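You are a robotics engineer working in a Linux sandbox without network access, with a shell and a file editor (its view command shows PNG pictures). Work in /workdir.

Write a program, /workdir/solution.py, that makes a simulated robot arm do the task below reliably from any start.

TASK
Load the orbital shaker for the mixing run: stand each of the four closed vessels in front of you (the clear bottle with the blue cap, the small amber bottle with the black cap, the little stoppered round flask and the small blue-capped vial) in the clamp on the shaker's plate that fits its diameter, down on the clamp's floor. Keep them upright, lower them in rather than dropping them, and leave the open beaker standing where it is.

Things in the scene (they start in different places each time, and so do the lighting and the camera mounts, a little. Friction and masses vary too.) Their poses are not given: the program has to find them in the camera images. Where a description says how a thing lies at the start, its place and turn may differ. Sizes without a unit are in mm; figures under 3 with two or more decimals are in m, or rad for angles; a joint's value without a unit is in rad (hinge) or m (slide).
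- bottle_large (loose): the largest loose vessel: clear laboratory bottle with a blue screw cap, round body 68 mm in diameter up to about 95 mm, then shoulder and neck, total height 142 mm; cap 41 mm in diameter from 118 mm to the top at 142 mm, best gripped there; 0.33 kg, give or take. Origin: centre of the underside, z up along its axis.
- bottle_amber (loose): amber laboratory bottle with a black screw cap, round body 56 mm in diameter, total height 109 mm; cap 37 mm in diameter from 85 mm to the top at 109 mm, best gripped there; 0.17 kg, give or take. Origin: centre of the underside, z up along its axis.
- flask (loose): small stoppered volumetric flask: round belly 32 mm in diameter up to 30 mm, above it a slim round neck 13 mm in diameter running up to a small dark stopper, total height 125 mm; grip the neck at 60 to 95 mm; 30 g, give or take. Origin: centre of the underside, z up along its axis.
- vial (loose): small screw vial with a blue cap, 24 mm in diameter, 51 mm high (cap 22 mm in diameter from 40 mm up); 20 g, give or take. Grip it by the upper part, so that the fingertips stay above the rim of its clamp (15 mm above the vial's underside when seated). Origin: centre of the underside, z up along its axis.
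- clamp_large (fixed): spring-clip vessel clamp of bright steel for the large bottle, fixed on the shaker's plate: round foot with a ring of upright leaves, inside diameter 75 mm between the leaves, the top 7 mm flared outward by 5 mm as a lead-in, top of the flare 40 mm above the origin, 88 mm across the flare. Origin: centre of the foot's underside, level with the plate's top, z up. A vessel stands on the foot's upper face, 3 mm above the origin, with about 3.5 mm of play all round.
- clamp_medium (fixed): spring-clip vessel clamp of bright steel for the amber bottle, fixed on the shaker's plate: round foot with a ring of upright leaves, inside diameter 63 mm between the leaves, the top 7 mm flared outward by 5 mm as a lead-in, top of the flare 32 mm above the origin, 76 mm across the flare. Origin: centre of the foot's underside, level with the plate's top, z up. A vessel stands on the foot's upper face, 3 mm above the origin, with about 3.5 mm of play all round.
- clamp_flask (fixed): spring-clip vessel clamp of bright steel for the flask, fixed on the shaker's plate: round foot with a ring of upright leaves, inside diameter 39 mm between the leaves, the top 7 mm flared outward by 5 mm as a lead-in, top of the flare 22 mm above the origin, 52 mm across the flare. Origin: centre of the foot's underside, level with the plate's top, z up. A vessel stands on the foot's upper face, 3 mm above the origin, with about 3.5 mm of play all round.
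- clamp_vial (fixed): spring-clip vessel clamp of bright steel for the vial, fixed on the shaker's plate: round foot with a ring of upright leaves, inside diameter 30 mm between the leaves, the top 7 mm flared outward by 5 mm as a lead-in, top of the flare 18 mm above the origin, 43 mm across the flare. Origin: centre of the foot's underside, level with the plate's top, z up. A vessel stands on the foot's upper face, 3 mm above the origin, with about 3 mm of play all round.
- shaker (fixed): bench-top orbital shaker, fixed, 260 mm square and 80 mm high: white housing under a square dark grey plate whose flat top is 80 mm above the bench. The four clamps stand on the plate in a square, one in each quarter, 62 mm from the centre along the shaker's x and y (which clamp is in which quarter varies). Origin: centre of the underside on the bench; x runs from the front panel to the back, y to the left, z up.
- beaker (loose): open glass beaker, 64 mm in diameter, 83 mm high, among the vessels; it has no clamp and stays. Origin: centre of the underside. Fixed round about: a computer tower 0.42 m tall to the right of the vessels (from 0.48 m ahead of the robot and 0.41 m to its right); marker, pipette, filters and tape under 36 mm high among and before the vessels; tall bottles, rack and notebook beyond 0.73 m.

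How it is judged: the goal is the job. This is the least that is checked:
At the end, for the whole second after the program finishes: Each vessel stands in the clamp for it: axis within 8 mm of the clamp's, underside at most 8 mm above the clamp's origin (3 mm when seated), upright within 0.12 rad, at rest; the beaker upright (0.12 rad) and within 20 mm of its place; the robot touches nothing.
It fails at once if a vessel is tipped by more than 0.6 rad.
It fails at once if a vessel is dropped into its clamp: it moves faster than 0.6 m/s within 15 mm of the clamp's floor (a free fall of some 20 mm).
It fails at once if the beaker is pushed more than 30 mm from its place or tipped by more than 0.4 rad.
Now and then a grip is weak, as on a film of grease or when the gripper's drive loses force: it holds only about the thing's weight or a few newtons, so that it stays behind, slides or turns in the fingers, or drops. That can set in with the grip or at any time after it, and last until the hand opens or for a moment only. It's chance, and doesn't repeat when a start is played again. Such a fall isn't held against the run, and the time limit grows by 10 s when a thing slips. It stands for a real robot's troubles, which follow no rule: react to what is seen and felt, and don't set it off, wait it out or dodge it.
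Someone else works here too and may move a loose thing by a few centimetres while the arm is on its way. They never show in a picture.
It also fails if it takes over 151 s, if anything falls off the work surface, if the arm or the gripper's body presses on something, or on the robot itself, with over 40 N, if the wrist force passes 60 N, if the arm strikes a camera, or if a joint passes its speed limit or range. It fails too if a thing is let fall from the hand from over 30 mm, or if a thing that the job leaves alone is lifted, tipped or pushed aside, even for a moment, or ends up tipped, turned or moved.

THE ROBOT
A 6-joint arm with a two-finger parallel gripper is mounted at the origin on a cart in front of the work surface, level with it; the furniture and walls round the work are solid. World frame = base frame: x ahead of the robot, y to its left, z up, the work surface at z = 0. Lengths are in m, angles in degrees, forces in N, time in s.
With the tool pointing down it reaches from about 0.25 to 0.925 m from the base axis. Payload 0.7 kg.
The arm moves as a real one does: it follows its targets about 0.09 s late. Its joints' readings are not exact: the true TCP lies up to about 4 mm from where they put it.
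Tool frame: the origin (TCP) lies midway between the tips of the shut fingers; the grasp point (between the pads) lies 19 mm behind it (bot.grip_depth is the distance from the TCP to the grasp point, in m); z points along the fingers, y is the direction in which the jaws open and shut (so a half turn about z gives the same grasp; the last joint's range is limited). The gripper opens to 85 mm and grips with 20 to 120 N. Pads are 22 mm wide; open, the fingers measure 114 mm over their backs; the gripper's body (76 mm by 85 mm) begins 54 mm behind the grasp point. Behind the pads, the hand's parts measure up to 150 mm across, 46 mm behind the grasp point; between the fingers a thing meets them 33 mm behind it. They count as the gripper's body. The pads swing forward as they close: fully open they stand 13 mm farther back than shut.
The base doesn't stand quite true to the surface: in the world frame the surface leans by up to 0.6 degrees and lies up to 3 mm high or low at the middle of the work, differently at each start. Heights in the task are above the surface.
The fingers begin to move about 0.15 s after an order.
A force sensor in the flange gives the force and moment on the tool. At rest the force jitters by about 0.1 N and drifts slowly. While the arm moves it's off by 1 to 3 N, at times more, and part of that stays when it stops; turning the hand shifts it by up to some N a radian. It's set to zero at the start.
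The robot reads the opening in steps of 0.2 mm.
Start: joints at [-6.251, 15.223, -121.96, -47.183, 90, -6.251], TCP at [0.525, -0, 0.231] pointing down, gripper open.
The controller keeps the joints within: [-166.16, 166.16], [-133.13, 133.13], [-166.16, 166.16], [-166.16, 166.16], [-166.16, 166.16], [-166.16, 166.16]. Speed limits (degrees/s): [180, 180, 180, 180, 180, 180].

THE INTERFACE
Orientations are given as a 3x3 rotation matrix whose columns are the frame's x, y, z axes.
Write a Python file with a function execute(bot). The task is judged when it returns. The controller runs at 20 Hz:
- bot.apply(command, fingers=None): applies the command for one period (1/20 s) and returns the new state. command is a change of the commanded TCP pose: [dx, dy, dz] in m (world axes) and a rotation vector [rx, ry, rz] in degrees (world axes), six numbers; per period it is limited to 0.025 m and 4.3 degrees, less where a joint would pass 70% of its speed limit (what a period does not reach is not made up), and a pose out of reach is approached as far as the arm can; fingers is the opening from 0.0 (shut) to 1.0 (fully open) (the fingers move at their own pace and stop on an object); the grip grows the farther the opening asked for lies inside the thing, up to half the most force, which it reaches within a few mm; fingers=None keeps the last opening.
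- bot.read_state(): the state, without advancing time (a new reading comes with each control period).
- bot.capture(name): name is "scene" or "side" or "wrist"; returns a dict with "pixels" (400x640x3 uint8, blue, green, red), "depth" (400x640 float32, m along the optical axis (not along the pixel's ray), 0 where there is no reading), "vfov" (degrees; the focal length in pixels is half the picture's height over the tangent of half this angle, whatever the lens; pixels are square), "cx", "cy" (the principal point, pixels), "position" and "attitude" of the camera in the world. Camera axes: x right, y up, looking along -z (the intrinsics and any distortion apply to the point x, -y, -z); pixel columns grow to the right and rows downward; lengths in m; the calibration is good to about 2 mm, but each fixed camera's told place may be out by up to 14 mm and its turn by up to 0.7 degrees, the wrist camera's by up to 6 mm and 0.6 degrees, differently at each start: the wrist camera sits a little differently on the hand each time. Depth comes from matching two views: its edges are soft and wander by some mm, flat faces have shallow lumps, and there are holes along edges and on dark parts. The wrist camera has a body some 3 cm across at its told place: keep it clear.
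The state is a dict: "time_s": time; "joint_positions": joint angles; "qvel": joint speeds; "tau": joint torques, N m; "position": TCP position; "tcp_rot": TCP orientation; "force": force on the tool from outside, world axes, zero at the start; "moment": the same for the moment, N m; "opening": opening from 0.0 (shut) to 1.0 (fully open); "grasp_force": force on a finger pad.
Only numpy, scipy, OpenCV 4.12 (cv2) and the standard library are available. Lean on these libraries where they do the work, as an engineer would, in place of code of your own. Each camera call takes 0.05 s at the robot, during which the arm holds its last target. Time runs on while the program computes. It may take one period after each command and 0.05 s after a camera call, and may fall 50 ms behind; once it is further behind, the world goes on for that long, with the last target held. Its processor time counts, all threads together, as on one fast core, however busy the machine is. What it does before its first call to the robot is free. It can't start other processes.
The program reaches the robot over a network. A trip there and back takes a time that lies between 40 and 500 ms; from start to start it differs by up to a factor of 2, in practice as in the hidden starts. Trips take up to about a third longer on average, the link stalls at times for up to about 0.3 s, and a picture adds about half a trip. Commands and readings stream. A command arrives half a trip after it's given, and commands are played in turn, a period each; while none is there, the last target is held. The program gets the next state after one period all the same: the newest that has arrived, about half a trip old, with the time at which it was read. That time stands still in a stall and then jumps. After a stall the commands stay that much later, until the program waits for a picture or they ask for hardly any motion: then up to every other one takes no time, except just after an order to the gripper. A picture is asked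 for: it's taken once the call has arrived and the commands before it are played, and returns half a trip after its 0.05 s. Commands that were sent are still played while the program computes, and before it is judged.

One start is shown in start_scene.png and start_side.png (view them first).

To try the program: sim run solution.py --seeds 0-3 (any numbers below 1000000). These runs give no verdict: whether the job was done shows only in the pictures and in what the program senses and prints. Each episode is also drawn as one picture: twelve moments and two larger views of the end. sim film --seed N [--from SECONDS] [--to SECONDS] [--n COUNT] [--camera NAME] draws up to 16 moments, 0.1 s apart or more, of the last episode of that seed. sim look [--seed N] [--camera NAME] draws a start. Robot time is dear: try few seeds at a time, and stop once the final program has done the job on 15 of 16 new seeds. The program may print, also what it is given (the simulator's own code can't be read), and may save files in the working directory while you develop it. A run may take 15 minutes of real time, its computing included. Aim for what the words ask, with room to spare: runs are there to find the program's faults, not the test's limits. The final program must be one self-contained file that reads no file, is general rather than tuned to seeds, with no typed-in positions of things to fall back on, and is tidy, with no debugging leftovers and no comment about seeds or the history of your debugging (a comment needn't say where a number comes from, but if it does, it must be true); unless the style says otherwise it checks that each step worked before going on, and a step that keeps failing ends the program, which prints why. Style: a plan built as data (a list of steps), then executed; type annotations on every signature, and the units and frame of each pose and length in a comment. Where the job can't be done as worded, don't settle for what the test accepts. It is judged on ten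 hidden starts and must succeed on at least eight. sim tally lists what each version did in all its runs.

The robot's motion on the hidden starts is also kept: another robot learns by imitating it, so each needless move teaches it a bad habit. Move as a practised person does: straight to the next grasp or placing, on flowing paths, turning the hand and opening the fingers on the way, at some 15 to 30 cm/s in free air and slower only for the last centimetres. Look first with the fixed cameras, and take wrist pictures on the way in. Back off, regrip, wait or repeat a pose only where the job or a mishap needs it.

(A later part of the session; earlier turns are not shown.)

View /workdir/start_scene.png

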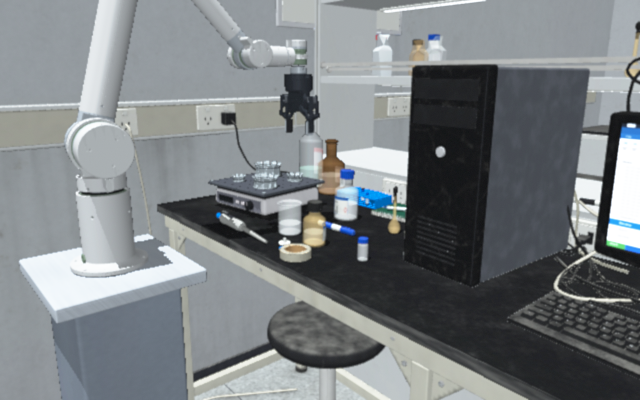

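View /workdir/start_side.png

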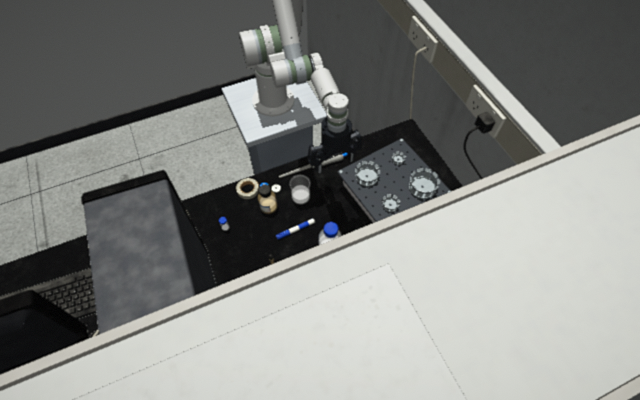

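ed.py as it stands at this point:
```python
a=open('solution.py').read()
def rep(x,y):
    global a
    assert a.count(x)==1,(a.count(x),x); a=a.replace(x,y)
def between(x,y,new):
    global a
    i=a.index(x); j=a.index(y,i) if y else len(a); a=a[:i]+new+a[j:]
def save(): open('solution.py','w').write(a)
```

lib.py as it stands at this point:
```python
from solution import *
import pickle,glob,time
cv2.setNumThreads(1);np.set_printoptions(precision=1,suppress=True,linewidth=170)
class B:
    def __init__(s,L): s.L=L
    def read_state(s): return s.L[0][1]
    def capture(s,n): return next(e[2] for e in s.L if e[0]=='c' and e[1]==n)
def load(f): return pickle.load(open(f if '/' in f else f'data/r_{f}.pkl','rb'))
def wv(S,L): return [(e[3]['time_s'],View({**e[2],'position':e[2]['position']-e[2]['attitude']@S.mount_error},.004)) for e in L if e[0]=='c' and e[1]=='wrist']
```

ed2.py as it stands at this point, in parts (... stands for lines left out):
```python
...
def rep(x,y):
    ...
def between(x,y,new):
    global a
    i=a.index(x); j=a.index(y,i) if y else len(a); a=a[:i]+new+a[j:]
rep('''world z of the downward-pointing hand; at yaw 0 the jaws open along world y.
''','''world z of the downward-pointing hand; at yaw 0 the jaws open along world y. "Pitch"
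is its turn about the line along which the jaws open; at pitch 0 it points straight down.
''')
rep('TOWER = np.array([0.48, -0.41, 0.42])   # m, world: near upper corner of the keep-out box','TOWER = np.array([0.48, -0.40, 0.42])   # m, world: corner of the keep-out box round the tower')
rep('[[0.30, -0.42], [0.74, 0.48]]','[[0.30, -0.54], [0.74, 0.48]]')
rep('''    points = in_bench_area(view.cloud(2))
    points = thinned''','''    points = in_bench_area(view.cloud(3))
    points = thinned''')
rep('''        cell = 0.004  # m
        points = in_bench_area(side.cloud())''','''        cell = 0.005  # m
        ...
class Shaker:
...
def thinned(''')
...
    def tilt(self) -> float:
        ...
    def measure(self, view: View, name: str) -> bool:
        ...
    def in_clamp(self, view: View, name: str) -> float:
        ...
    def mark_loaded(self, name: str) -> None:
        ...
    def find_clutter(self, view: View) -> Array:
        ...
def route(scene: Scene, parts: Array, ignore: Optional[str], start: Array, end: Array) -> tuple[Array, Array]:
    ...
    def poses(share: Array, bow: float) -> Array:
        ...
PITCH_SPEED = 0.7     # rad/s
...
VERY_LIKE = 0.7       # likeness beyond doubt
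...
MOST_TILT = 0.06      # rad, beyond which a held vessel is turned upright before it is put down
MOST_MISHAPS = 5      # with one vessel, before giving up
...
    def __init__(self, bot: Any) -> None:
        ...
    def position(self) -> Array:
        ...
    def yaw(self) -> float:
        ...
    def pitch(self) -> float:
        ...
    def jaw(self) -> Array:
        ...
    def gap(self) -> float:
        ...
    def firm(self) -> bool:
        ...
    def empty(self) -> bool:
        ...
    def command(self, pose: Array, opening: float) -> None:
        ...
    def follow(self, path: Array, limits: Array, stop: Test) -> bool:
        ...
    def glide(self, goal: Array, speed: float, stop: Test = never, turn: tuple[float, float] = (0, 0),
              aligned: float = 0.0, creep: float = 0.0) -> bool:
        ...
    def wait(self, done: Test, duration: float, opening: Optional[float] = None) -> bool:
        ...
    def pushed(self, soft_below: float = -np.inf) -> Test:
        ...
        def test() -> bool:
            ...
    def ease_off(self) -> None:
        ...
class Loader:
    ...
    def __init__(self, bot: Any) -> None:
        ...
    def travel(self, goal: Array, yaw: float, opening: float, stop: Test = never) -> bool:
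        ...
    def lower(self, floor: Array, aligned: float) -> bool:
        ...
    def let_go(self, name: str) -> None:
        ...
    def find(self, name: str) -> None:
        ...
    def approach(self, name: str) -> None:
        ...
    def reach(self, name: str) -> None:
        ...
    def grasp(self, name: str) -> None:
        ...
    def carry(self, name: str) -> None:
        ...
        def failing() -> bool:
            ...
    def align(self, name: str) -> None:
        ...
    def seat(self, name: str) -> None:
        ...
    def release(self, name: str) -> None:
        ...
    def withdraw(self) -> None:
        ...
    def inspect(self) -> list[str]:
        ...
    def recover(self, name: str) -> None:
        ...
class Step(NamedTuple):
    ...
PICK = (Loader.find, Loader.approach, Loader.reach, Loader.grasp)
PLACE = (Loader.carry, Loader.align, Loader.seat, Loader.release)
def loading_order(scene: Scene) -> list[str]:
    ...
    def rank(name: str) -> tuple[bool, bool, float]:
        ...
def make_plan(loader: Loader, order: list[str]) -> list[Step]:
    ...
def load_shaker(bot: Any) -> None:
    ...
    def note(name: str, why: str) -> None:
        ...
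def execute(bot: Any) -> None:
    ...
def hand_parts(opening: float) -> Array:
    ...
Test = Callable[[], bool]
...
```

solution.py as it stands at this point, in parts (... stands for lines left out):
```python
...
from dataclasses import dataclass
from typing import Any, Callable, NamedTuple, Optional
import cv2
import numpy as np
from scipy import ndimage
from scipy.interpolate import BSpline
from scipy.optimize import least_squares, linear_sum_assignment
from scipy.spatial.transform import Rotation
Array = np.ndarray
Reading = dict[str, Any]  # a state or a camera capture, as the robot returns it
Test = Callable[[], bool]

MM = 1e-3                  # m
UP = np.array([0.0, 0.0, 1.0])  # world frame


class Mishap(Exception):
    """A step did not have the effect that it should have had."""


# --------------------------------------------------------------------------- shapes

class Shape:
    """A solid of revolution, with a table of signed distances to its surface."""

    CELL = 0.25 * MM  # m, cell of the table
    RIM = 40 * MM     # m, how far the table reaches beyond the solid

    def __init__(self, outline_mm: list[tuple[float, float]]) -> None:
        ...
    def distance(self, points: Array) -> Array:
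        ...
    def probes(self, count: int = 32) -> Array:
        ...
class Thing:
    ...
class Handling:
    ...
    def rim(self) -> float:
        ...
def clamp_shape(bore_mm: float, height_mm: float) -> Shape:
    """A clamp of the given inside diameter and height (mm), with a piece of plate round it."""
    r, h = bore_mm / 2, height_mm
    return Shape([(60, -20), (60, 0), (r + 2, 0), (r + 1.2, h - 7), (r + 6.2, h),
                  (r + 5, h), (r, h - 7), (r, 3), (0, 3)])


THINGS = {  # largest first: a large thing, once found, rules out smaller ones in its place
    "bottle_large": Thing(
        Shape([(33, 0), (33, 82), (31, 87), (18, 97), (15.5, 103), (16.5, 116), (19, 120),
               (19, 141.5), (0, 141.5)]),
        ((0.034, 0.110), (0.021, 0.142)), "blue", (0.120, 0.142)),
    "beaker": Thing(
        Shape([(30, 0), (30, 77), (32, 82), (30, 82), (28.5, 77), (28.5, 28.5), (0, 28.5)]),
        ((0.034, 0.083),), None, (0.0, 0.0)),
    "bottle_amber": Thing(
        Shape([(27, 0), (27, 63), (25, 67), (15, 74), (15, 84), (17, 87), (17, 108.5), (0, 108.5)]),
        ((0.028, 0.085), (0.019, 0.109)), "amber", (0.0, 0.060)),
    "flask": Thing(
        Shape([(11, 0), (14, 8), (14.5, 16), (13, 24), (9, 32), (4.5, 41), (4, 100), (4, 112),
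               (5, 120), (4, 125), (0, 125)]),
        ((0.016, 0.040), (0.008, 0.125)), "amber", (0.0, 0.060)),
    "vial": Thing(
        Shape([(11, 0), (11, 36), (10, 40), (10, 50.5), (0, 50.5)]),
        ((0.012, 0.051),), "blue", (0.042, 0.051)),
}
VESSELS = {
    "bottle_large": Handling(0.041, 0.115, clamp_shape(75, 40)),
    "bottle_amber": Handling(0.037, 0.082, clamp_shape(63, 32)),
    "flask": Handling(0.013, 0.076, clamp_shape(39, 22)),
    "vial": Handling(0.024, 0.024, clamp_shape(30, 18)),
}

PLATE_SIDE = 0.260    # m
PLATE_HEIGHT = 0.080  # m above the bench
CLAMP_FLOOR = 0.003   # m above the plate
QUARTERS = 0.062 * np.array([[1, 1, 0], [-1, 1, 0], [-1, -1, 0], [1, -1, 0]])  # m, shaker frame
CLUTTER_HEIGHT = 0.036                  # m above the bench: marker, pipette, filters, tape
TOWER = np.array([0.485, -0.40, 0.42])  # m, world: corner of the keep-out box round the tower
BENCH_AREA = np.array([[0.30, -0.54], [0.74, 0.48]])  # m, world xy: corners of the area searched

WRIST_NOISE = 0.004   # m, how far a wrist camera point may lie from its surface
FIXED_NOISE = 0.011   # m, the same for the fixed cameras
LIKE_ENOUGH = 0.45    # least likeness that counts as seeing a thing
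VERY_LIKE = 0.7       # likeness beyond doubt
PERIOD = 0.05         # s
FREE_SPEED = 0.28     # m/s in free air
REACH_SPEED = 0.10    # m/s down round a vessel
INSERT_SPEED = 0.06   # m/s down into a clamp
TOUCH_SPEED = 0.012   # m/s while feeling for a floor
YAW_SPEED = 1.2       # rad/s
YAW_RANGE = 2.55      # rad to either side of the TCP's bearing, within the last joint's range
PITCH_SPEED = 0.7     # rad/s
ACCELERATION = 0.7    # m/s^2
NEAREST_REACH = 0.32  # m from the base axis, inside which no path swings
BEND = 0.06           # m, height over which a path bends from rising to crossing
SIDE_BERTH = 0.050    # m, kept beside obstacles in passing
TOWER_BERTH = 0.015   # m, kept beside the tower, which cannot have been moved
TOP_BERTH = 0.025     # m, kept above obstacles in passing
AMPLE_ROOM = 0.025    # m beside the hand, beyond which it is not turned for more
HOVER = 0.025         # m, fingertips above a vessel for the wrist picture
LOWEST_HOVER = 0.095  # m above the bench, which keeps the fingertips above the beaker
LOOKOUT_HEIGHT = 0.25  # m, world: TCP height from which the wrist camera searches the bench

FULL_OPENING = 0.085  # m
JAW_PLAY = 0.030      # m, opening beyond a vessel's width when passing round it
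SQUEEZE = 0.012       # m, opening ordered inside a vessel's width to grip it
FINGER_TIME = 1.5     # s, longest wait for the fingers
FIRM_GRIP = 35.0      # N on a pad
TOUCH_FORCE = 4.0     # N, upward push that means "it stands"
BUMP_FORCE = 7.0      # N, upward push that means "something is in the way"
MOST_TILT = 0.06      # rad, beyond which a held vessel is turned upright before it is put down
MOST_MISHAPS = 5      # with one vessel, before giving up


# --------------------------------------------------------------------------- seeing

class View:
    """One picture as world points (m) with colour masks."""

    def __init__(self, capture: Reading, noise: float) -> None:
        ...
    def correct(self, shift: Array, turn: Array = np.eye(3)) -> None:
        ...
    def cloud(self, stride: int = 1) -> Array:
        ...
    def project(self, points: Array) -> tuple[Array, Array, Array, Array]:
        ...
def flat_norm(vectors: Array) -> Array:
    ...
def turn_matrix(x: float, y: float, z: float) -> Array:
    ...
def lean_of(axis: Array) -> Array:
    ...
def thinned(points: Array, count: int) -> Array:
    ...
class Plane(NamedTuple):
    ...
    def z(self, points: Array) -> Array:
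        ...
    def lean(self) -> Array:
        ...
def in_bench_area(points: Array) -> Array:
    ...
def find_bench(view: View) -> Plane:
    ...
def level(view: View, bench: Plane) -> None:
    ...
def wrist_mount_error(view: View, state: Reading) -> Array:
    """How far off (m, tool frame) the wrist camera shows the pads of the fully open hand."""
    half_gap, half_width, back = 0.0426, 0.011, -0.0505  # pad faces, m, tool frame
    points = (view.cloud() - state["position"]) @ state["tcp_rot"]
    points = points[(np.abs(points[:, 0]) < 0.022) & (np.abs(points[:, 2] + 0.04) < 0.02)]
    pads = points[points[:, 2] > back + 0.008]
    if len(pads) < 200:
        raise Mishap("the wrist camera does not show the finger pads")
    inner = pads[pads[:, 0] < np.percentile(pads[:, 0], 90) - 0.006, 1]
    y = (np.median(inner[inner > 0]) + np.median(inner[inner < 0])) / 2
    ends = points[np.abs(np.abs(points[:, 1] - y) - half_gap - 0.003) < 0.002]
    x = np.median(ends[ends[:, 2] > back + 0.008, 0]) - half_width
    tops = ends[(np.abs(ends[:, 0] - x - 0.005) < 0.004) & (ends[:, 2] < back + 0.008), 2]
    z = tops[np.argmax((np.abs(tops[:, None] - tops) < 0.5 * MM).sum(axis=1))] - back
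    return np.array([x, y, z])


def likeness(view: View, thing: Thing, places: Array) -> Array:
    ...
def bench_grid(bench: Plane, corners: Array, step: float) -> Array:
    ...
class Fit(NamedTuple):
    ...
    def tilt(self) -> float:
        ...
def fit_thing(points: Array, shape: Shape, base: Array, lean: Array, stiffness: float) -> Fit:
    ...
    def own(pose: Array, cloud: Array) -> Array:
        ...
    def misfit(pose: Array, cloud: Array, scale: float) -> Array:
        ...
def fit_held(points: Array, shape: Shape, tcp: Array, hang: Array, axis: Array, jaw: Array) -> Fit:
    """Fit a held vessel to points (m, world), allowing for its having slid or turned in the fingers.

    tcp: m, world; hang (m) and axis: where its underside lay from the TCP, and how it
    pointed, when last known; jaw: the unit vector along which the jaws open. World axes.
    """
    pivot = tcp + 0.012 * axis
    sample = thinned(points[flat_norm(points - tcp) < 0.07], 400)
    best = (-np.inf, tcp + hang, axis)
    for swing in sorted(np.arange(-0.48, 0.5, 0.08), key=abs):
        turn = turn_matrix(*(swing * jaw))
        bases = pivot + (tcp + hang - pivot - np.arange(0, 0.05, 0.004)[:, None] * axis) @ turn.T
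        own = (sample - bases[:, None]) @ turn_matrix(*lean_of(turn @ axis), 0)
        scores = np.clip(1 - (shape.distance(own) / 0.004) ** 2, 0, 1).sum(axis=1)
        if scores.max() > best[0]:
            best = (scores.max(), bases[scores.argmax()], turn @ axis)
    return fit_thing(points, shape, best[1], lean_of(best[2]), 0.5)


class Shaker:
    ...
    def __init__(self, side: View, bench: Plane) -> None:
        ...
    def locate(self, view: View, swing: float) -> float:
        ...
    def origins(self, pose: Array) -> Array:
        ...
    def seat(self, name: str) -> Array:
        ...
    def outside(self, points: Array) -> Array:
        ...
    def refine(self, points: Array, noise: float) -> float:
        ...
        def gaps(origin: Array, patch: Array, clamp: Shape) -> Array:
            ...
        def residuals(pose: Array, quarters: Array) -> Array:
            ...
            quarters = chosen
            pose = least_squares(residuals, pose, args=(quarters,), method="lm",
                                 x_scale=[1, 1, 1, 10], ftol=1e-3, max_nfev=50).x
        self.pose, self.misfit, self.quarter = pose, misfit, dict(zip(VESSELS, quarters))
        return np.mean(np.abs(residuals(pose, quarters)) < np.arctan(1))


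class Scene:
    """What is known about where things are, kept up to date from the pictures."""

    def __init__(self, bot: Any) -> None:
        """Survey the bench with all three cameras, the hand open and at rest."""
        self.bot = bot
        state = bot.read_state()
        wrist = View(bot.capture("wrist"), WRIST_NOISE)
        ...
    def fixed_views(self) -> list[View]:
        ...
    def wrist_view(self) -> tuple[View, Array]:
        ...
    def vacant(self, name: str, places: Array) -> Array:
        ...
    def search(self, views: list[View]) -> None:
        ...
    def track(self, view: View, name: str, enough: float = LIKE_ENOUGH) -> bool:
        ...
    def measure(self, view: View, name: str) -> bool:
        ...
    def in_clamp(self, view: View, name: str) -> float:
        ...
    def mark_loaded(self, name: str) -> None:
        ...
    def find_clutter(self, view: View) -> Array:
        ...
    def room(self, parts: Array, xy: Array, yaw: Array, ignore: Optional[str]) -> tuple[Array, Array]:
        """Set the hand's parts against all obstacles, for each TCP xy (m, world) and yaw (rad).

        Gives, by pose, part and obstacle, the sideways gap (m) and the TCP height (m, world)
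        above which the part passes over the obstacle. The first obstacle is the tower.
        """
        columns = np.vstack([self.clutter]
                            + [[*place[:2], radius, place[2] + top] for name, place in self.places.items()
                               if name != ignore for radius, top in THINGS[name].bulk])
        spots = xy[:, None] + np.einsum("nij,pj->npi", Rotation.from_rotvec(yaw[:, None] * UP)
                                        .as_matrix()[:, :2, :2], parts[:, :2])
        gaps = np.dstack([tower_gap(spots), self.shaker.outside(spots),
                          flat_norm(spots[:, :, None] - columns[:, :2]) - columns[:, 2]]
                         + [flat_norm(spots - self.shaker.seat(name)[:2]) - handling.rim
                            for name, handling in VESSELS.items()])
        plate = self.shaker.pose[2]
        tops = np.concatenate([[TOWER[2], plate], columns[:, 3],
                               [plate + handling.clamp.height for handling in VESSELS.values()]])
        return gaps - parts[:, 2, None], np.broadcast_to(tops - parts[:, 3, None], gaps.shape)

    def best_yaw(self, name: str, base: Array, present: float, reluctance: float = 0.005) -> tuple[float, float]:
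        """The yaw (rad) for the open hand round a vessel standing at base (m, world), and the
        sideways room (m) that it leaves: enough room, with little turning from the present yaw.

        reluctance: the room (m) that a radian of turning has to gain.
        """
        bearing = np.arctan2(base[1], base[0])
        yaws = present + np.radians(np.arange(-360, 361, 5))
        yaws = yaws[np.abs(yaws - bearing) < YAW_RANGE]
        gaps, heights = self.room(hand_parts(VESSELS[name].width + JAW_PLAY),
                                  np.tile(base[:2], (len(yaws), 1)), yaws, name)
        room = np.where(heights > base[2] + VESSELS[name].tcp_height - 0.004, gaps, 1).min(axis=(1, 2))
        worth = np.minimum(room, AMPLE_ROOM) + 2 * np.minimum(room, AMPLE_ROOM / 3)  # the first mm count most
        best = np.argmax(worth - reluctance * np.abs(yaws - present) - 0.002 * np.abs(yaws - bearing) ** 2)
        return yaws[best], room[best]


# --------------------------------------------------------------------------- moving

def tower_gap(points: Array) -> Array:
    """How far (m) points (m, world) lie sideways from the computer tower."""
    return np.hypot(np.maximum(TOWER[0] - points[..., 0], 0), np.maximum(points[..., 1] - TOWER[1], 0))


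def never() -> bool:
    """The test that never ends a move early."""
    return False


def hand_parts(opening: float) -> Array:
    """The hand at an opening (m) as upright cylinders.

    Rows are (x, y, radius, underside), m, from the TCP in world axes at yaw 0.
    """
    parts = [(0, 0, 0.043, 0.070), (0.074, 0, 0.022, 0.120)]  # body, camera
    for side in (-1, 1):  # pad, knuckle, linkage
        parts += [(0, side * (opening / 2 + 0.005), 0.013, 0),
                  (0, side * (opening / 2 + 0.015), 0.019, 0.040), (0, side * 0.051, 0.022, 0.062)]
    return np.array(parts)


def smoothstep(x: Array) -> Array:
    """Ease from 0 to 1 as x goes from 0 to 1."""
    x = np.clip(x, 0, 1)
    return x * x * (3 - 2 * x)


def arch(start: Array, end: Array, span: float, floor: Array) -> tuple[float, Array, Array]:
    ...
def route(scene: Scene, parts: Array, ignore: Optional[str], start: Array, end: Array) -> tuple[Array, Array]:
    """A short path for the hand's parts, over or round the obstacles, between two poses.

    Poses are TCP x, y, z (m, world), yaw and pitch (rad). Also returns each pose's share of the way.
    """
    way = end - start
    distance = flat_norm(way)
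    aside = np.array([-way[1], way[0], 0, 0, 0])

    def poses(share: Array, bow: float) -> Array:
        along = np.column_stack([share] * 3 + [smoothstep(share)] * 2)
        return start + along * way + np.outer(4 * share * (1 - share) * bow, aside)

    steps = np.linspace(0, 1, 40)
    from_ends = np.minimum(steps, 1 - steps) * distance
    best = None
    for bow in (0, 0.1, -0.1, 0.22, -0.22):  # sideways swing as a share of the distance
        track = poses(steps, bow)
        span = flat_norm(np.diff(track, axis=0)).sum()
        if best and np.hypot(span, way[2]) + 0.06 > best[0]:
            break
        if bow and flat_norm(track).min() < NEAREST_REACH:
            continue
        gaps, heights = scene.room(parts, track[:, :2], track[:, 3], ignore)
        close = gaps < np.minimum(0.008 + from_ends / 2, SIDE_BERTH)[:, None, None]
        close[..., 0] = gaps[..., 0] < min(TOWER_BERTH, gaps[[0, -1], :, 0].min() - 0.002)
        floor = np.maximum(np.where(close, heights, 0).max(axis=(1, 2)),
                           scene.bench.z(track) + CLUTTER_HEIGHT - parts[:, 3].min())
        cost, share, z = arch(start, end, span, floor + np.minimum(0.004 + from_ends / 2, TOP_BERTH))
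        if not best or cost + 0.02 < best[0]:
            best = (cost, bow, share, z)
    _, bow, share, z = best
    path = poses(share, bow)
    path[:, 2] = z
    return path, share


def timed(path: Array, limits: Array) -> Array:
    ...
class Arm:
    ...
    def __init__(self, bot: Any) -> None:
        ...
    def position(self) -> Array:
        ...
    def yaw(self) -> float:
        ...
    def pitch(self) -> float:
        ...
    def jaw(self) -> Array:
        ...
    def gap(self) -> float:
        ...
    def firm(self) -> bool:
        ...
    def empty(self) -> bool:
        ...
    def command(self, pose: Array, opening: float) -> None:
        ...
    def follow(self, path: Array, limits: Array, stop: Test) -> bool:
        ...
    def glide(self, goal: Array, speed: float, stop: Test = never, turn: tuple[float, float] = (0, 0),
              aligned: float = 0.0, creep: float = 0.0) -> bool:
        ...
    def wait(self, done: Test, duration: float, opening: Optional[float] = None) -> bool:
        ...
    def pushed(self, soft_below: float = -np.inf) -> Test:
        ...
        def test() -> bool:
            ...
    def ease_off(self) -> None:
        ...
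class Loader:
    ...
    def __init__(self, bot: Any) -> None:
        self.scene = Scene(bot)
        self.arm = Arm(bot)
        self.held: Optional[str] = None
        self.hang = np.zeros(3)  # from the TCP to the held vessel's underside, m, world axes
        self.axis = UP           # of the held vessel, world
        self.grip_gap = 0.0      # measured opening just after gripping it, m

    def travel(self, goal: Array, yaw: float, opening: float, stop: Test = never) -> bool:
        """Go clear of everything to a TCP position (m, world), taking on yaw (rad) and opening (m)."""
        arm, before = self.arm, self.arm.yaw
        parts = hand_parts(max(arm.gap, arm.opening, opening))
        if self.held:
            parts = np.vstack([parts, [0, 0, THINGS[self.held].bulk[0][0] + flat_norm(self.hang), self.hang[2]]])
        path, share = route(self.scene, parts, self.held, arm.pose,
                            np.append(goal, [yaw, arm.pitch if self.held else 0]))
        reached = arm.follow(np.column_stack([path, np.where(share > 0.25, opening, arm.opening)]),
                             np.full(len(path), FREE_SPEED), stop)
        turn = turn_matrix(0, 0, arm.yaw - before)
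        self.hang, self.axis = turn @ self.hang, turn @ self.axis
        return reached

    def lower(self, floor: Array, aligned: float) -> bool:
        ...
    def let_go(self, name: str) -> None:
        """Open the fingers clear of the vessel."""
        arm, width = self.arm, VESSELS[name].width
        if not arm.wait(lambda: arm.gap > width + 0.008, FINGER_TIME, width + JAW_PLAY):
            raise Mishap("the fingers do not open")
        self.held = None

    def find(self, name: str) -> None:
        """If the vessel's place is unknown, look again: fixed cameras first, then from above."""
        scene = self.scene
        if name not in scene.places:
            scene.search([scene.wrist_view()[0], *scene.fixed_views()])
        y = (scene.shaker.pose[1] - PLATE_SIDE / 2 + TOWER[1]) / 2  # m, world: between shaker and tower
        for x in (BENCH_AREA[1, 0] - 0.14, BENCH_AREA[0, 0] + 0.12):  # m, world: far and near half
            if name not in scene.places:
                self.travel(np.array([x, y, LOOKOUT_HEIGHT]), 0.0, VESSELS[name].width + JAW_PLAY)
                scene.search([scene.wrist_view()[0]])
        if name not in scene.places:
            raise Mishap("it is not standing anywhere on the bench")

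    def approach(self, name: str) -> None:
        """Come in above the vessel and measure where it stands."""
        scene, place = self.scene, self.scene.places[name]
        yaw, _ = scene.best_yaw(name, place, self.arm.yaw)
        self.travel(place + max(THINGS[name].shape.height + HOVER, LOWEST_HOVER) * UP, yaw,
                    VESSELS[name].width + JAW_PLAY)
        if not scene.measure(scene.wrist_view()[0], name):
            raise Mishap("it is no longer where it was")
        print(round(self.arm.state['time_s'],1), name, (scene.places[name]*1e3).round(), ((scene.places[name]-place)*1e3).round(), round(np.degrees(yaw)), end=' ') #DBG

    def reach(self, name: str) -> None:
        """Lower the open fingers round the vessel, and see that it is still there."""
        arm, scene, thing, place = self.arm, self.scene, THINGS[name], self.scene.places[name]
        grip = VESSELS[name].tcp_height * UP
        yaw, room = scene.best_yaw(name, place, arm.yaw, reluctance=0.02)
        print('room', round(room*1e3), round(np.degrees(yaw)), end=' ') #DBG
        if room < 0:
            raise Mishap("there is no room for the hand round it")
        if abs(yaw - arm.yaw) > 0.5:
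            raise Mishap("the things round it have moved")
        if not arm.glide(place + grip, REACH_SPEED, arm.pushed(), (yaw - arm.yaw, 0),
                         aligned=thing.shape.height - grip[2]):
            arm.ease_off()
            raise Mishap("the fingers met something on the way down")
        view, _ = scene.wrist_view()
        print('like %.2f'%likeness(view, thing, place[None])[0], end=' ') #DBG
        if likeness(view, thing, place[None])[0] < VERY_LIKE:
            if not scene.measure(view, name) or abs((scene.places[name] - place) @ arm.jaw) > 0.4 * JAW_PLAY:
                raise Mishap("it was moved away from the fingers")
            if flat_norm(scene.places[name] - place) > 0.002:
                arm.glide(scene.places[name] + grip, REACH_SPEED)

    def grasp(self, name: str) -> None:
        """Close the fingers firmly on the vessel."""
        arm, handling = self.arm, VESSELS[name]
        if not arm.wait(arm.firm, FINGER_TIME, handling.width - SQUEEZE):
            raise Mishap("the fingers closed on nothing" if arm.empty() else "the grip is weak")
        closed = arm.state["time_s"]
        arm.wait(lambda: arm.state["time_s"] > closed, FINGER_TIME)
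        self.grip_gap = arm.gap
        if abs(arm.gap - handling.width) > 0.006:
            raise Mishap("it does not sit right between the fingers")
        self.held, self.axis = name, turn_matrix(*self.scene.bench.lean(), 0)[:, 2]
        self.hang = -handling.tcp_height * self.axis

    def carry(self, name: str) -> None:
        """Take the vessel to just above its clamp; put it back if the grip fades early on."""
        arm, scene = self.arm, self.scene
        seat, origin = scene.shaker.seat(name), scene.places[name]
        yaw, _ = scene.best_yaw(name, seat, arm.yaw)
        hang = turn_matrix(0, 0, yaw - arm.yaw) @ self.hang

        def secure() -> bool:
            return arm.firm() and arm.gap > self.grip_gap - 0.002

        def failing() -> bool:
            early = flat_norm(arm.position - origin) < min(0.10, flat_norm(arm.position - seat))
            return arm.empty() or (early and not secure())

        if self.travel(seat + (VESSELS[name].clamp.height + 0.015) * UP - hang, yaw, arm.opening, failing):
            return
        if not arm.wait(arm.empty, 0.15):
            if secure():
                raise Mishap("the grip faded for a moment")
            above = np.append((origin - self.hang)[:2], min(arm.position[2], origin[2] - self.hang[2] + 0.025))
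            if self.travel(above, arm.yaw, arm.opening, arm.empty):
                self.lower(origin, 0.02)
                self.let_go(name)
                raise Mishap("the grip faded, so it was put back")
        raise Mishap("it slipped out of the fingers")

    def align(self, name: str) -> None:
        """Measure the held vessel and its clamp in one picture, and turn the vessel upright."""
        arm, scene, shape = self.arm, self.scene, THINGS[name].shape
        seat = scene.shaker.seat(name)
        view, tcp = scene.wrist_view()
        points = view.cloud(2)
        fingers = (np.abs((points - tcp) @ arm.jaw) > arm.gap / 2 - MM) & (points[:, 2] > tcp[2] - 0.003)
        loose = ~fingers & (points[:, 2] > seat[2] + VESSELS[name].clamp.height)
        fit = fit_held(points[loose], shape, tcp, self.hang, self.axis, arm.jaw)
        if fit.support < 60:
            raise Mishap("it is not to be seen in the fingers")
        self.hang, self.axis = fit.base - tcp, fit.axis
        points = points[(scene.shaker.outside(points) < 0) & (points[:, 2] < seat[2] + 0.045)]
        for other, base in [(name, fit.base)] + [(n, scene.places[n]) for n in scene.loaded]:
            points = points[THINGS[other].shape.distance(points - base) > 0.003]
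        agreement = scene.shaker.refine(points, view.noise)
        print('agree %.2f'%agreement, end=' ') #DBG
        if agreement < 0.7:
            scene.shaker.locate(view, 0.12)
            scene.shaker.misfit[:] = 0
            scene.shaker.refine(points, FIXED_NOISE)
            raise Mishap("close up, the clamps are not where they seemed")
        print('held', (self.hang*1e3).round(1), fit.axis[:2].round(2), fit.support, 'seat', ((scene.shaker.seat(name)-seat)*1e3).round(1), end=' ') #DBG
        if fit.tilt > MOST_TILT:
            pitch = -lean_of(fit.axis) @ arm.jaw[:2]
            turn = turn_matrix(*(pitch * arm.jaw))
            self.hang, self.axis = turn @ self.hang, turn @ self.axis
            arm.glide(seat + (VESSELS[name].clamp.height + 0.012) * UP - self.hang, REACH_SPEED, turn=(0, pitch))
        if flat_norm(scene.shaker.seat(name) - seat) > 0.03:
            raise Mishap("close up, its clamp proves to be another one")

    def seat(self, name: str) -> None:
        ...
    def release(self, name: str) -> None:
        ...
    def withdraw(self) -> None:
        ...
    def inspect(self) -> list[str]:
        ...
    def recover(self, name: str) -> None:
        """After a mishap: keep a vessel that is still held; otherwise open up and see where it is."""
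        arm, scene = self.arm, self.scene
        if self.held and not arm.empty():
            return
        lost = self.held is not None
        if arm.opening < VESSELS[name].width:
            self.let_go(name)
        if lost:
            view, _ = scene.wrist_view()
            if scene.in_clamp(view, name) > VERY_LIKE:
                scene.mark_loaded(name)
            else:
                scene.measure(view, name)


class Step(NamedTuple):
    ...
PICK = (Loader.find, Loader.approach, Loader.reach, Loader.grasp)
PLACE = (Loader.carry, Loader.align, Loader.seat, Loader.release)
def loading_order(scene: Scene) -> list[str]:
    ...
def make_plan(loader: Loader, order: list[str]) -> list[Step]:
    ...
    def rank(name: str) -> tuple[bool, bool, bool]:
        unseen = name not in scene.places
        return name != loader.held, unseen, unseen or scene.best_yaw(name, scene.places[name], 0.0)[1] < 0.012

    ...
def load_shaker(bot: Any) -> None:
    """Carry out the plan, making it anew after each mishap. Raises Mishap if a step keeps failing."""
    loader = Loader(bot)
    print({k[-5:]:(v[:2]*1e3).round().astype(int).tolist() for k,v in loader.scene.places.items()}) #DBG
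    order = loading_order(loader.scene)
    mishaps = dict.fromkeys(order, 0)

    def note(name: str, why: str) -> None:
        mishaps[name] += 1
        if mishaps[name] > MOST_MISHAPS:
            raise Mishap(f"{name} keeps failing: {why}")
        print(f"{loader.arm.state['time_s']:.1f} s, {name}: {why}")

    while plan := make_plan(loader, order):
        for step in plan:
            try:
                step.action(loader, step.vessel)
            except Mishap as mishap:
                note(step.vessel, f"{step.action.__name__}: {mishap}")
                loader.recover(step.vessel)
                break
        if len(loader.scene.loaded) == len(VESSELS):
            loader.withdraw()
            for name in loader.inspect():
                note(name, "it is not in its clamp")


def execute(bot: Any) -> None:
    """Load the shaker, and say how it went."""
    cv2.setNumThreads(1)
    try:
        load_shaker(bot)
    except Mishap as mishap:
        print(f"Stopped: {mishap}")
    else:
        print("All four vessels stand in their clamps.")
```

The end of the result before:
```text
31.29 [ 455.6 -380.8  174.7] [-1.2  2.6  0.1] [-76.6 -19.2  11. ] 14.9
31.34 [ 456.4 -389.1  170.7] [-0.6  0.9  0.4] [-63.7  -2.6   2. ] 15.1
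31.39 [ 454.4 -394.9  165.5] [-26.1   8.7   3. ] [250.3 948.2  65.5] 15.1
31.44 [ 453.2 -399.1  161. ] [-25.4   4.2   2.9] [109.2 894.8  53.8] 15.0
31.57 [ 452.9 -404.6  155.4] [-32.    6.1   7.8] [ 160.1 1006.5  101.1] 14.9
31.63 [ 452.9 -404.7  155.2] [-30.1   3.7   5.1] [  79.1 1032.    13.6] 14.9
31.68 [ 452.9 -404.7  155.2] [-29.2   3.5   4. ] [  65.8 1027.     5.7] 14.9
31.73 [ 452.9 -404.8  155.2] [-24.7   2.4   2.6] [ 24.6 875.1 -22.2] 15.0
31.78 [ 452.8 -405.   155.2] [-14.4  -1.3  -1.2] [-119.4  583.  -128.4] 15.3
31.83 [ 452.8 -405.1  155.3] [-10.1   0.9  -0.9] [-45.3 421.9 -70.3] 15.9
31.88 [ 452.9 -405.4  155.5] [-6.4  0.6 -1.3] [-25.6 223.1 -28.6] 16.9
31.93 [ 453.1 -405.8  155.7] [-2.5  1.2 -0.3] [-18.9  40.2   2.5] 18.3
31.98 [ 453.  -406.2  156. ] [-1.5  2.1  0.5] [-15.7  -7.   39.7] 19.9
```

```bash
cd /workdir; cp solution.py v2_.py; python3 - <<'E'
import ed
from ed import *
i=ed.a.index('    "beaker": Thing(');j=ed.a.index('    "bottle_amber": Thing(');bk=ed.a[i:j]
rep(bk,'');rep('    "flask": Thing(',bk+'    "flask": Thing(')
rep('# largest first: a large thing, once found, rules out smaller ones in its place','# the least mistakable first: a thing, once found, rules out others in its place')
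rep('[0.485, -0.40, 0.42])  #','[0.48, -0.40, 0.42])   #')
between('    def best_yaw','# -------------------------------------------------------------------'+'-------- moving','''    def stance(self, name: str, base: Array, hand: Array, pitches: tuple[float, ...] = PITCHES) -> Stance:
        """How to hold the open hand round a vessel that stands at base (m, world).

        It seeks enough room with little turning from the hand's present pose (as Arm.pose).
        """
        bearing = np.arctan2(base[1], base[0])
        turns = np.radians(np.arange(-360, 361, 5))
        on_the_spot = flat_norm(hand[:3] - base) < 0.07
        if on_the_spot:  # a wide sweep could hit something
            turns = turns[np.abs(turns) < 0.8]
        turns = turns[np.abs(hand[3] + turns - bearing) < YAW_RANGE]
        yaws = hand[3] + turns
        best = None
        for pitch in pitches:
            tcps = base + np.array([grip_offset(name, yaw, pitch) for yaw in yaws])
            gaps, heights = self.room(hand_parts(VESSELS[name].width + JAW_PLAY, pitch), tcps[:, :2], yaws, name)
            room = np.where(heights > tcps[0, 2] - 0.004, gaps, 1).min(axis=(1, 2))
            worth = (np.minimum(room, AMPLE_ROOM) + 3 * np.minimum(room, AMPLE_ROOM / 3)  # the first mm count most
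                     - (0.02 if on_the_spot else 0.005) * (np.abs(turns) + abs(pitch - hand[4]))
                     - 0.002 * (yaws - bearing) ** 2 - 0.08 * abs(pitch))
            i = worth.argmax()
            if not best or worth[i] > best[0]:
                best = (worth[i], Stance(tcps[i], yaws[i], pitch, room[i]))
            if best[1].room > AMPLE_ROOM:
                break
        return best[1]


''')
rep('''class Scene:
''','''class Stance(NamedTuple):
    """A pose of the hand round a vessel."""
    tcp: Array    # m, world
    yaw: float    # rad
    pitch: float  # rad
    room: float   # m, least sideways gap between the hand and anything else


class Scene:
''')
rep('''PITCH_SPEED =''','''PITCHES = (0.0, -0.15, 0.15, -0.3, 0.3)  # rad: the hand leans where it has no room upright
PITCH_SPEED =''')
between('def hand_parts','def smoothstep','''def grip_offset(name: str, yaw: float, pitch: float) -> Array:
    """From a standing vessel's underside to the TCP (m, world axes) that puts the pads on its axis."""
    forward = -PAD_CONTACT * np.sin(pitch)
    return np.array([forward * np.cos(yaw), forward * np.sin(yaw), VESSELS[name].tcp_height])


def hand_parts(opening: float, pitch: float) -> Array:
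    """The hand at an opening (m) and a pitch (rad) as upright cylinders.

    Rows are (x, y, radius, underside), m, from the TCP in world axes at yaw 0.
    """
    parts = [(0, 0, 0.043, 0.070), (0.074, 0, 0.022, 0.122)]  # body, camera
    if pitch:
        parts += [(0, 0, 0.040, 0.150), (0, 0, 0.032, 0.250), (0.074, 0, 0.022, 0.160)]  # their tops, wrist
    for side in (-1, 1):  # pad, knuckle, linkage
        parts += [(0, side * (opening / 2 + 0.005), 0.013, 0),
                  (0, side * (opening / 2 + 0.015), 0.019, 0.040), (0, side * 0.051, 0.022, 0.062)]
    x, y, radius, z = np.array(parts).T
    cos, sin = np.cos(pitch), np.sin(pitch)
    return np.column_stack([x * cos + z * sin, y, radius, z * cos - x * sin - radius * abs(sin)])


''')
rep('pivot = tcp + 0.012 * axis','pivot = tcp + PAD_CONTACT * axis')
rep('''JAW_PLAY =''','''PAD_CONTACT = 0.014   # m behind the TCP: the middle of where the pads bear on a vessel
JAW_PLAY =''')
between('    def travel','    def lower','''    def travel(self, goal: Array, yaw: float, pitch: float, opening: float, stop: Test = never) -> bool:
        """Go clear of everything to a TCP position (m, world); say if stop let it get there.

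        The hand takes on the yaw and pitch (rad) and the opening (m) on the way.
        """
        arm, before = self.arm, self.arm.yaw
        parts = np.array([hand_parts(max(arm.gap, arm.opening, opening), p) for p in (arm.pitch, pitch)])
        if self.held:
            load = [0, 0, THINGS[self.held].bulk[0][0] + flat_norm(self.hang), self.hang[2]]
            parts = np.append(parts, [[load], [load]], axis=1)
        path, share = route(self.scene, parts, self.held, arm.pose, np.append(goal, [yaw, pitch]))
        reached = arm.follow(np.column_stack([path, np.where(share > 0.25, opening, arm.opening)]),
                             np.full(len(path), FREE_SPEED), stop)
        turn = turn_matrix(0, 0, arm.yaw - before)
        self.hang, self.axis = turn @ self.hang, turn @ self.axis
        return reached

    def look_at_load(self, name: str, above: float) -> tuple[View, Fit]:
        """Measure how the vessel hangs in the fingers, from what shows above a height (m, world)."""
        arm = self.arm
        view, tcp = self.scene.wrist_view()
        points = view.cloud(2)
        fingers = (np.abs((points - tcp) @ arm.jaw) > arm.gap / 2 - MM) & (points[:, 2] > tcp[2] - 0.003)
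        fit = fit_held(points[~fingers & (points[:, 2] > above)], THINGS[name].shape,
                       tcp, self.hang, self.axis, arm.jaw)
        if fit.support < 60:
            raise Mishap("it is not to be seen in the fingers")
        self.hang, self.axis = fit.base - tcp, fit.axis
        return view, fit

''')
rep('''    if pitch:
        parts += [(0, 0, 0.040, 0.150), (0, 0, 0.032, 0.250), (0.074, 0, 0.022, 0.160)]  # their tops, wrist
''','')
rep('''parts = [(0, 0, 0.043, 0.070), (0.074, 0, 0.022, 0.122)]  # body, camera''','''parts = [(0, 0, 0.043, 0.070), (0, 0, 0.040, 0.150), (0, 0, 0.032, 0.250),  # body, flange, wrist
             (0.074, 0, 0.022, 0.122), (0.074, 0, 0.022, 0.160)]                # camera''')
rep('''        spots = xy[:, None] + np.einsum("nij,pj->npi", Rotation.from_rotvec(yaw[:, None] * UP)
                                        .as_matrix()[:, :2, :2], parts[:, :2])''','''        spots = xy[:, None] + parts[..., :2] @ Rotation.from_rotvec(-yaw[:, None] * UP).as_matrix()[:, :2, :2]''')
rep('gaps - parts[:, 2, None], np.broadcast_to(tops - parts[:, 3, None]','gaps - parts[..., 2, None], np.broadcast_to(tops - parts[..., 3, None]')
rep('''Set the hand's parts against all obstacles, for each TCP xy (m, world) and yaw (rad).''','''Set hand_parts against all obstacles, for each TCP xy (m, world) and yaw (rad).''')
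rep('''    """A short path for the hand's parts, over or round the obstacles, between two poses.

''','''    """A short path over or round the obstacles between two poses, given hand_parts for each.

''')
rep('''    best = None
    for bow''','''    parts = parts[0] + smoothstep(steps)[:, None, None] * (parts[1] - parts[0])
    best = None
    for bow''')
rep('CLUTTER_HEIGHT - parts[:, 3].min()','CLUTTER_HEIGHT - parts[..., 3].min()')
between('    def find(self','    def grasp','''    def find(self, name: str) -> None:
        """If the vessel's place is unknown, look again: fixed cameras first, then from above."""
        scene = self.scene
        if name not in scene.places:
            scene.search([scene.wrist_view()[0], *scene.fixed_views()])
        y = TOWER[1] + 0.19  # m, world: from here the wrist camera sees from the tower to the shaker
        for x in (BENCH_AREA[1, 0] - 0.12, BENCH_AREA[0, 0] + 0.10):  # m, world: far and near half
            if name not in scene.places:
                self.travel(np.array([x, y, LOOKOUT_HEIGHT]), 0.0, 0.0, VESSELS[name].width + JAW_PLAY)
                scene.search([scene.wrist_view()[0]])
        if name not in scene.places:
            raise Impasse(f"{name} is not standing anywhere on the bench")

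    def approach(self, name: str) -> None:
        """Come in above the vessel and measure where it stands."""
        scene, place = self.scene, self.scene.places[name]
        stance = scene.stance(name, place, self.arm.pose)
        hover = place[2] + max(THINGS[name].shape.height + HOVER, LOWEST_HOVER)  # m, world z
        self.travel(np.append(stance.tcp[:2], hover), stance.yaw, stance.pitch, VESSELS[name].width + JAW_PLAY)
        if not scene.measure(scene.wrist_view()[0], name):
            raise Mishap("it is no longer where it was")
        print(round(self.arm.state['time_s'],1), name, (scene.places[name]*1e3).round(), ((scene.places[name]-place)*1e3).round(), round(np.degrees(stance.yaw)), stance.pitch, end=' ') #DBG

    def reach(self, name: str) -> None:
        """Lower the open fingers round the vessel, and see that it is still there."""
        arm, scene, thing, place = self.arm, self.scene, THINGS[name], self.scene.places[name]
        stance = scene.stance(name, place, arm.pose)
        print('room', round(stance.room*1e3), round(np.degrees(stance.yaw)), stance.pitch, end=' ') #DBG
        if stance.room < 0:
            raise Mishap("there is no room for the hand round it")
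        if not arm.glide(stance.tcp, REACH_SPEED, arm.pushed(), (stance.yaw - arm.yaw, stance.pitch - arm.pitch),
                         aligned=thing.shape.height - VESSELS[name].tcp_height):
            arm.ease_off()
            raise Mishap("the fingers met something on the way down")
        view, _ = scene.wrist_view()
        print('like %.2f'%likeness(view, thing, place[None])[0], end=' ') #DBG
        if likeness(view, thing, place[None])[0] < VERY_LIKE:
            if not scene.measure(view, name):
                raise Mishap("it is no longer where it was")
            shift = scene.places[name] - place
            if flat_norm(shift) > min(0.4 * JAW_PLAY, max(stance.room, 0.003)):
                raise Mishap("it was moved away from the fingers")
            if flat_norm(shift) > 0.003:
                arm.glide(stance.tcp + shift, REACH_SPEED)

''')
rep('''        closed = arm.state["time_s"]
        arm.wait(lambda: arm.state["time_s"] > closed, FINGER_TIME)
        self.grip_gap = arm.gap
''','')
rep('''        self.grip_gap = 0.0      # measured opening just after gripping it, m
''','')
rep('''        self.held, self.axis = name, turn_matrix(*self.scene.bench.lean(), 0)[:, 2]
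        self.hang = -handling.tcp_height * self.axis
''','''        lean = turn_matrix(*self.scene.bench.lean(), 0)
        self.held, self.hang, self.axis = name, lean @ -grip_offset(name, arm.yaw, arm.pitch), lean @ UP
''')
between('    def carry','        points = points[(scene.shaker.outside','''    def carry(self, name: str) -> None:
        """Take the vessel to just above its clamp; put it back if the grip fades early on."""
        arm, scene = self.arm, self.scene
        seat, origin = scene.shaker.seat(name), scene.places[name]
        yaw = scene.stance(name, seat, arm.pose, (arm.pitch,)).yaw
        hover = seat + (VESSELS[name].clamp.height + 0.015) * UP - turn_matrix(0, 0, yaw - arm.yaw) @ self.hang

        def failing() -> bool:
            early = flat_norm(arm.position - origin) < min(0.10, flat_norm(arm.position - seat))
            return arm.empty() or (early and not arm.firm())

        if self.travel(hover, yaw, arm.pitch, arm.opening, failing):
            return
        if not arm.wait(arm.empty, PERIOD):
            self.look_at_load(name, origin[2] + 0.008)
            if arm.wait(arm.firm, PERIOD):
                raise Mishap("the grip faded for a moment")
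            down = origin - self.hang  # m, world: the TCP with the vessel standing where it stood
            over = np.append(down[:2], np.clip(arm.position[2], down[2] + 0.002, down[2] + 0.025))
            if flat_norm(over - arm.position) > 0.004 or arm.position[2] - over[2] > 0.01:
                self.travel(over, arm.yaw, arm.pitch, arm.opening, arm.empty)
            if not arm.empty():
                self.lower(origin, 0.0)
                self.let_go(name)
                raise Mishap("the grip faded, so it was put back")
        raise Mishap("it slipped out of the fingers")

    def align(self, name: str) -> None:
        """Measure the held vessel and its clamp in one picture, and turn the vessel upright."""
        arm, scene = self.arm, self.scene
        seat = scene.shaker.seat(name)
        view, fit = self.look_at_load(name, seat[2] + VESSELS[name].clamp.height)
        points = view.cloud(2)
''')
rep('''        return name != loader.held, unseen, unseen or scene.best_yaw(name, scene.places[name], 0.0)[1] < 0.012''',
'''        crowded = unseen or scene.stance(name, scene.places[name], loader.arm.pose, (0.0,)).room < 0.012
        return name != loader.held, unseen, crowded''')
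rep('''should have had."""
''','''should have had."""


class Impasse(Exception):
    """The job cannot be carried on."""
''')
rep('raise Mishap(f"{name} keeps failing','raise Impasse(f"{name} keeps failing')
rep('Raises Mishap if a step keeps failing','Raises Impasse if a step keeps failing')
rep('''    except Mishap as mishap:
        print(f"Stopped: {mishap}")''','''    except (Mishap, Impasse) as trouble:
        print(f"Stopped: {trouble}")''')
rep('''        if self.held and not arm.empty():
''','''        if self.held and not arm.wait(arm.empty, PERIOD):
''')
rep('''.sum(axis=1)
        if scores.max() > best[0]:''','''.sum(axis=1) * (1 - abs(swing) / 2)
        if scores.max() > best[0]:''')
rep('sorted(np.arange(-0.48, 0.5, 0.08), key=abs)','np.linspace(-0.48, 0.48, 13)')
save()
E
cat > t7.py <<'E'
from lib import *
L=load('17173271');S=Scene(B(L))
for n in ('flask','vial','bottle_amber','bottle_large'):
  for p in ([.446,-.411],[.456,-.408],[.45,-.46],[.43,-.425],[.465,-.375],[.5,-.365],[.65,-.36],[.63,-.32]):
    if n[0]=='b' and tower_gap(np.array(p))<.04: continue
    S.places={n:np.array([*p,0])};h=np.array([.55,.2,.2,0,0]);s=S.stance(n,S.places[n],h)
    parts=np.array([hand_parts(VESSELS[n].width+.03,q) for q in(0,s.pitch)]);t=time.process_time();path,sh=route(S,parts,None,h,np.array([*s.tcp[:2],.15,s.yaw,s.pitch]));t=time.process_time()-t
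    g=min(S.room(hand_parts(VESSELS[n].width+.03,r[4]),r[None,:2],r[3:4],None)[0][...,0].min() for r in path)
    print(n,p,round(np.degrees(s.yaw)),s.pitch,round(s.room*1e3),'path zmax %.2f xmin %.2f gap %.0f t %.2f'%(path[:,2].max(),path[:,0].min(),g*1e3,t))
# reach picture versus hover picture
for f,n,t in(('17117676','flask',19.6),('17175983','flask',19.5),('17038709','bottle_amber',24.7)):
    L=load(f);S=Scene(B(L));W=[w for tt,w in wv(S,L) if t<tt<t+1.8]
    for w in W: S.measure(w,n);print(f,S.places[n]*1e3)
E
OMP_NUM_THREADS=1 python3 t7.py
```

```text
flask [0.446, -0.411] -170 0.3 7 path zmax 0.20 xmin 0.43 gap 7 t 0.00
flask [0.456, -0.408] -170 0.3 -3 path zmax 0.20 xmin 0.44 gap -3 t 0.00
flask [0.45, -0.46] -170 0.3 3 path zmax 0.20 xmin 0.43 gap 3 t 0.00
flask [0.43, -0.425] -160 0.0 7 path zmax 0.20 xmin 0.41 gap 7 t 0.00
flask [0.465, -0.375] -5 -0.3 -2 path zmax 0.20 xmin 0.47 gap -2 t 0.00
flask [0.5, -0.365] 80 0.3 8 path zmax 0.20 xmin 0.50 gap 8 t 0.00
flask [0.65, -0.36] 70 0.3 13 path zmax 0.20 xmin 0.55 gap 13 t 0.00
flask [0.63, -0.32] 50 0.0 25 path zmax 0.20 xmin 0.55 gap 25 t 0.00
vial [0.446, -0.411] -170 0.3 7 path zmax 0.20 xmin 0.43 gap 7 t 0.00
vial [0.456, -0.408] -170 0.3 -3 path zmax 0.20 xmin 0.44 gap -3 t 0.00
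vial [0.45, -0.46] -170 0.3 3 path zmax 0.20 xmin 0.43 gap 3 t 0.00
vial [0.43, -0.425] -160 0.0 7 path zmax 0.20 xmin 0.41 gap 7 t 0.00
vial [0.465, -0.375] -5 -0.3 -2 path zmax 0.20 xmin 0.47 gap -2 t 0.00
vial [0.5, -0.365] 80 0.3 8 path zmax 0.20 xmin 0.50 gap 8 t 0.00
vial [0.65, -0.36] 70 0.3 12 path zmax 0.20 xmin 0.55 gap 12 t 0.00
vial [0.63, -0.32] 50 0.0 25 path zmax 0.20 xmin 0.55 gap 25 t 0.00
bottle_amber [0.43, -0.425] -160 0.0 7 path zmax 0.20 xmin 0.41 gap 7 t 0.00
bottle_amber [0.65, -0.36] 75 0.3 13 path zmax 0.20 xmin 0.55 gap 13 t 0.00
bottle_amber [0.63, -0.32] 50 0.0 25 path zmax 0.20 xmin 0.55 gap 25 t 0.00
bottle_large [0.43, -0.425] -160 0.0 7 path zmax 0.20 xmin 0.41 gap 7 t 0.00
bottle_large [0.65, -0.36] 75 0.3 13 path zmax 0.20 xmin 0.55 gap 13 t 0.00
bottle_large [0.63, -0.32] 50 0.0 25 path zmax 0.20 xmin 0.55 gap 25 t 0.00
17117676 [617.6 -86.2   0.4]
17117676 [618.2 -86.6   0.8]
17175983 [ 636.8 -262.8   -0.9]
17175983 [ 636.9 -263.3   -0.7]
17038709 [ 428.7 -424.9   -1.6]
17038709 [ 429.  -425.    -1.5]
```

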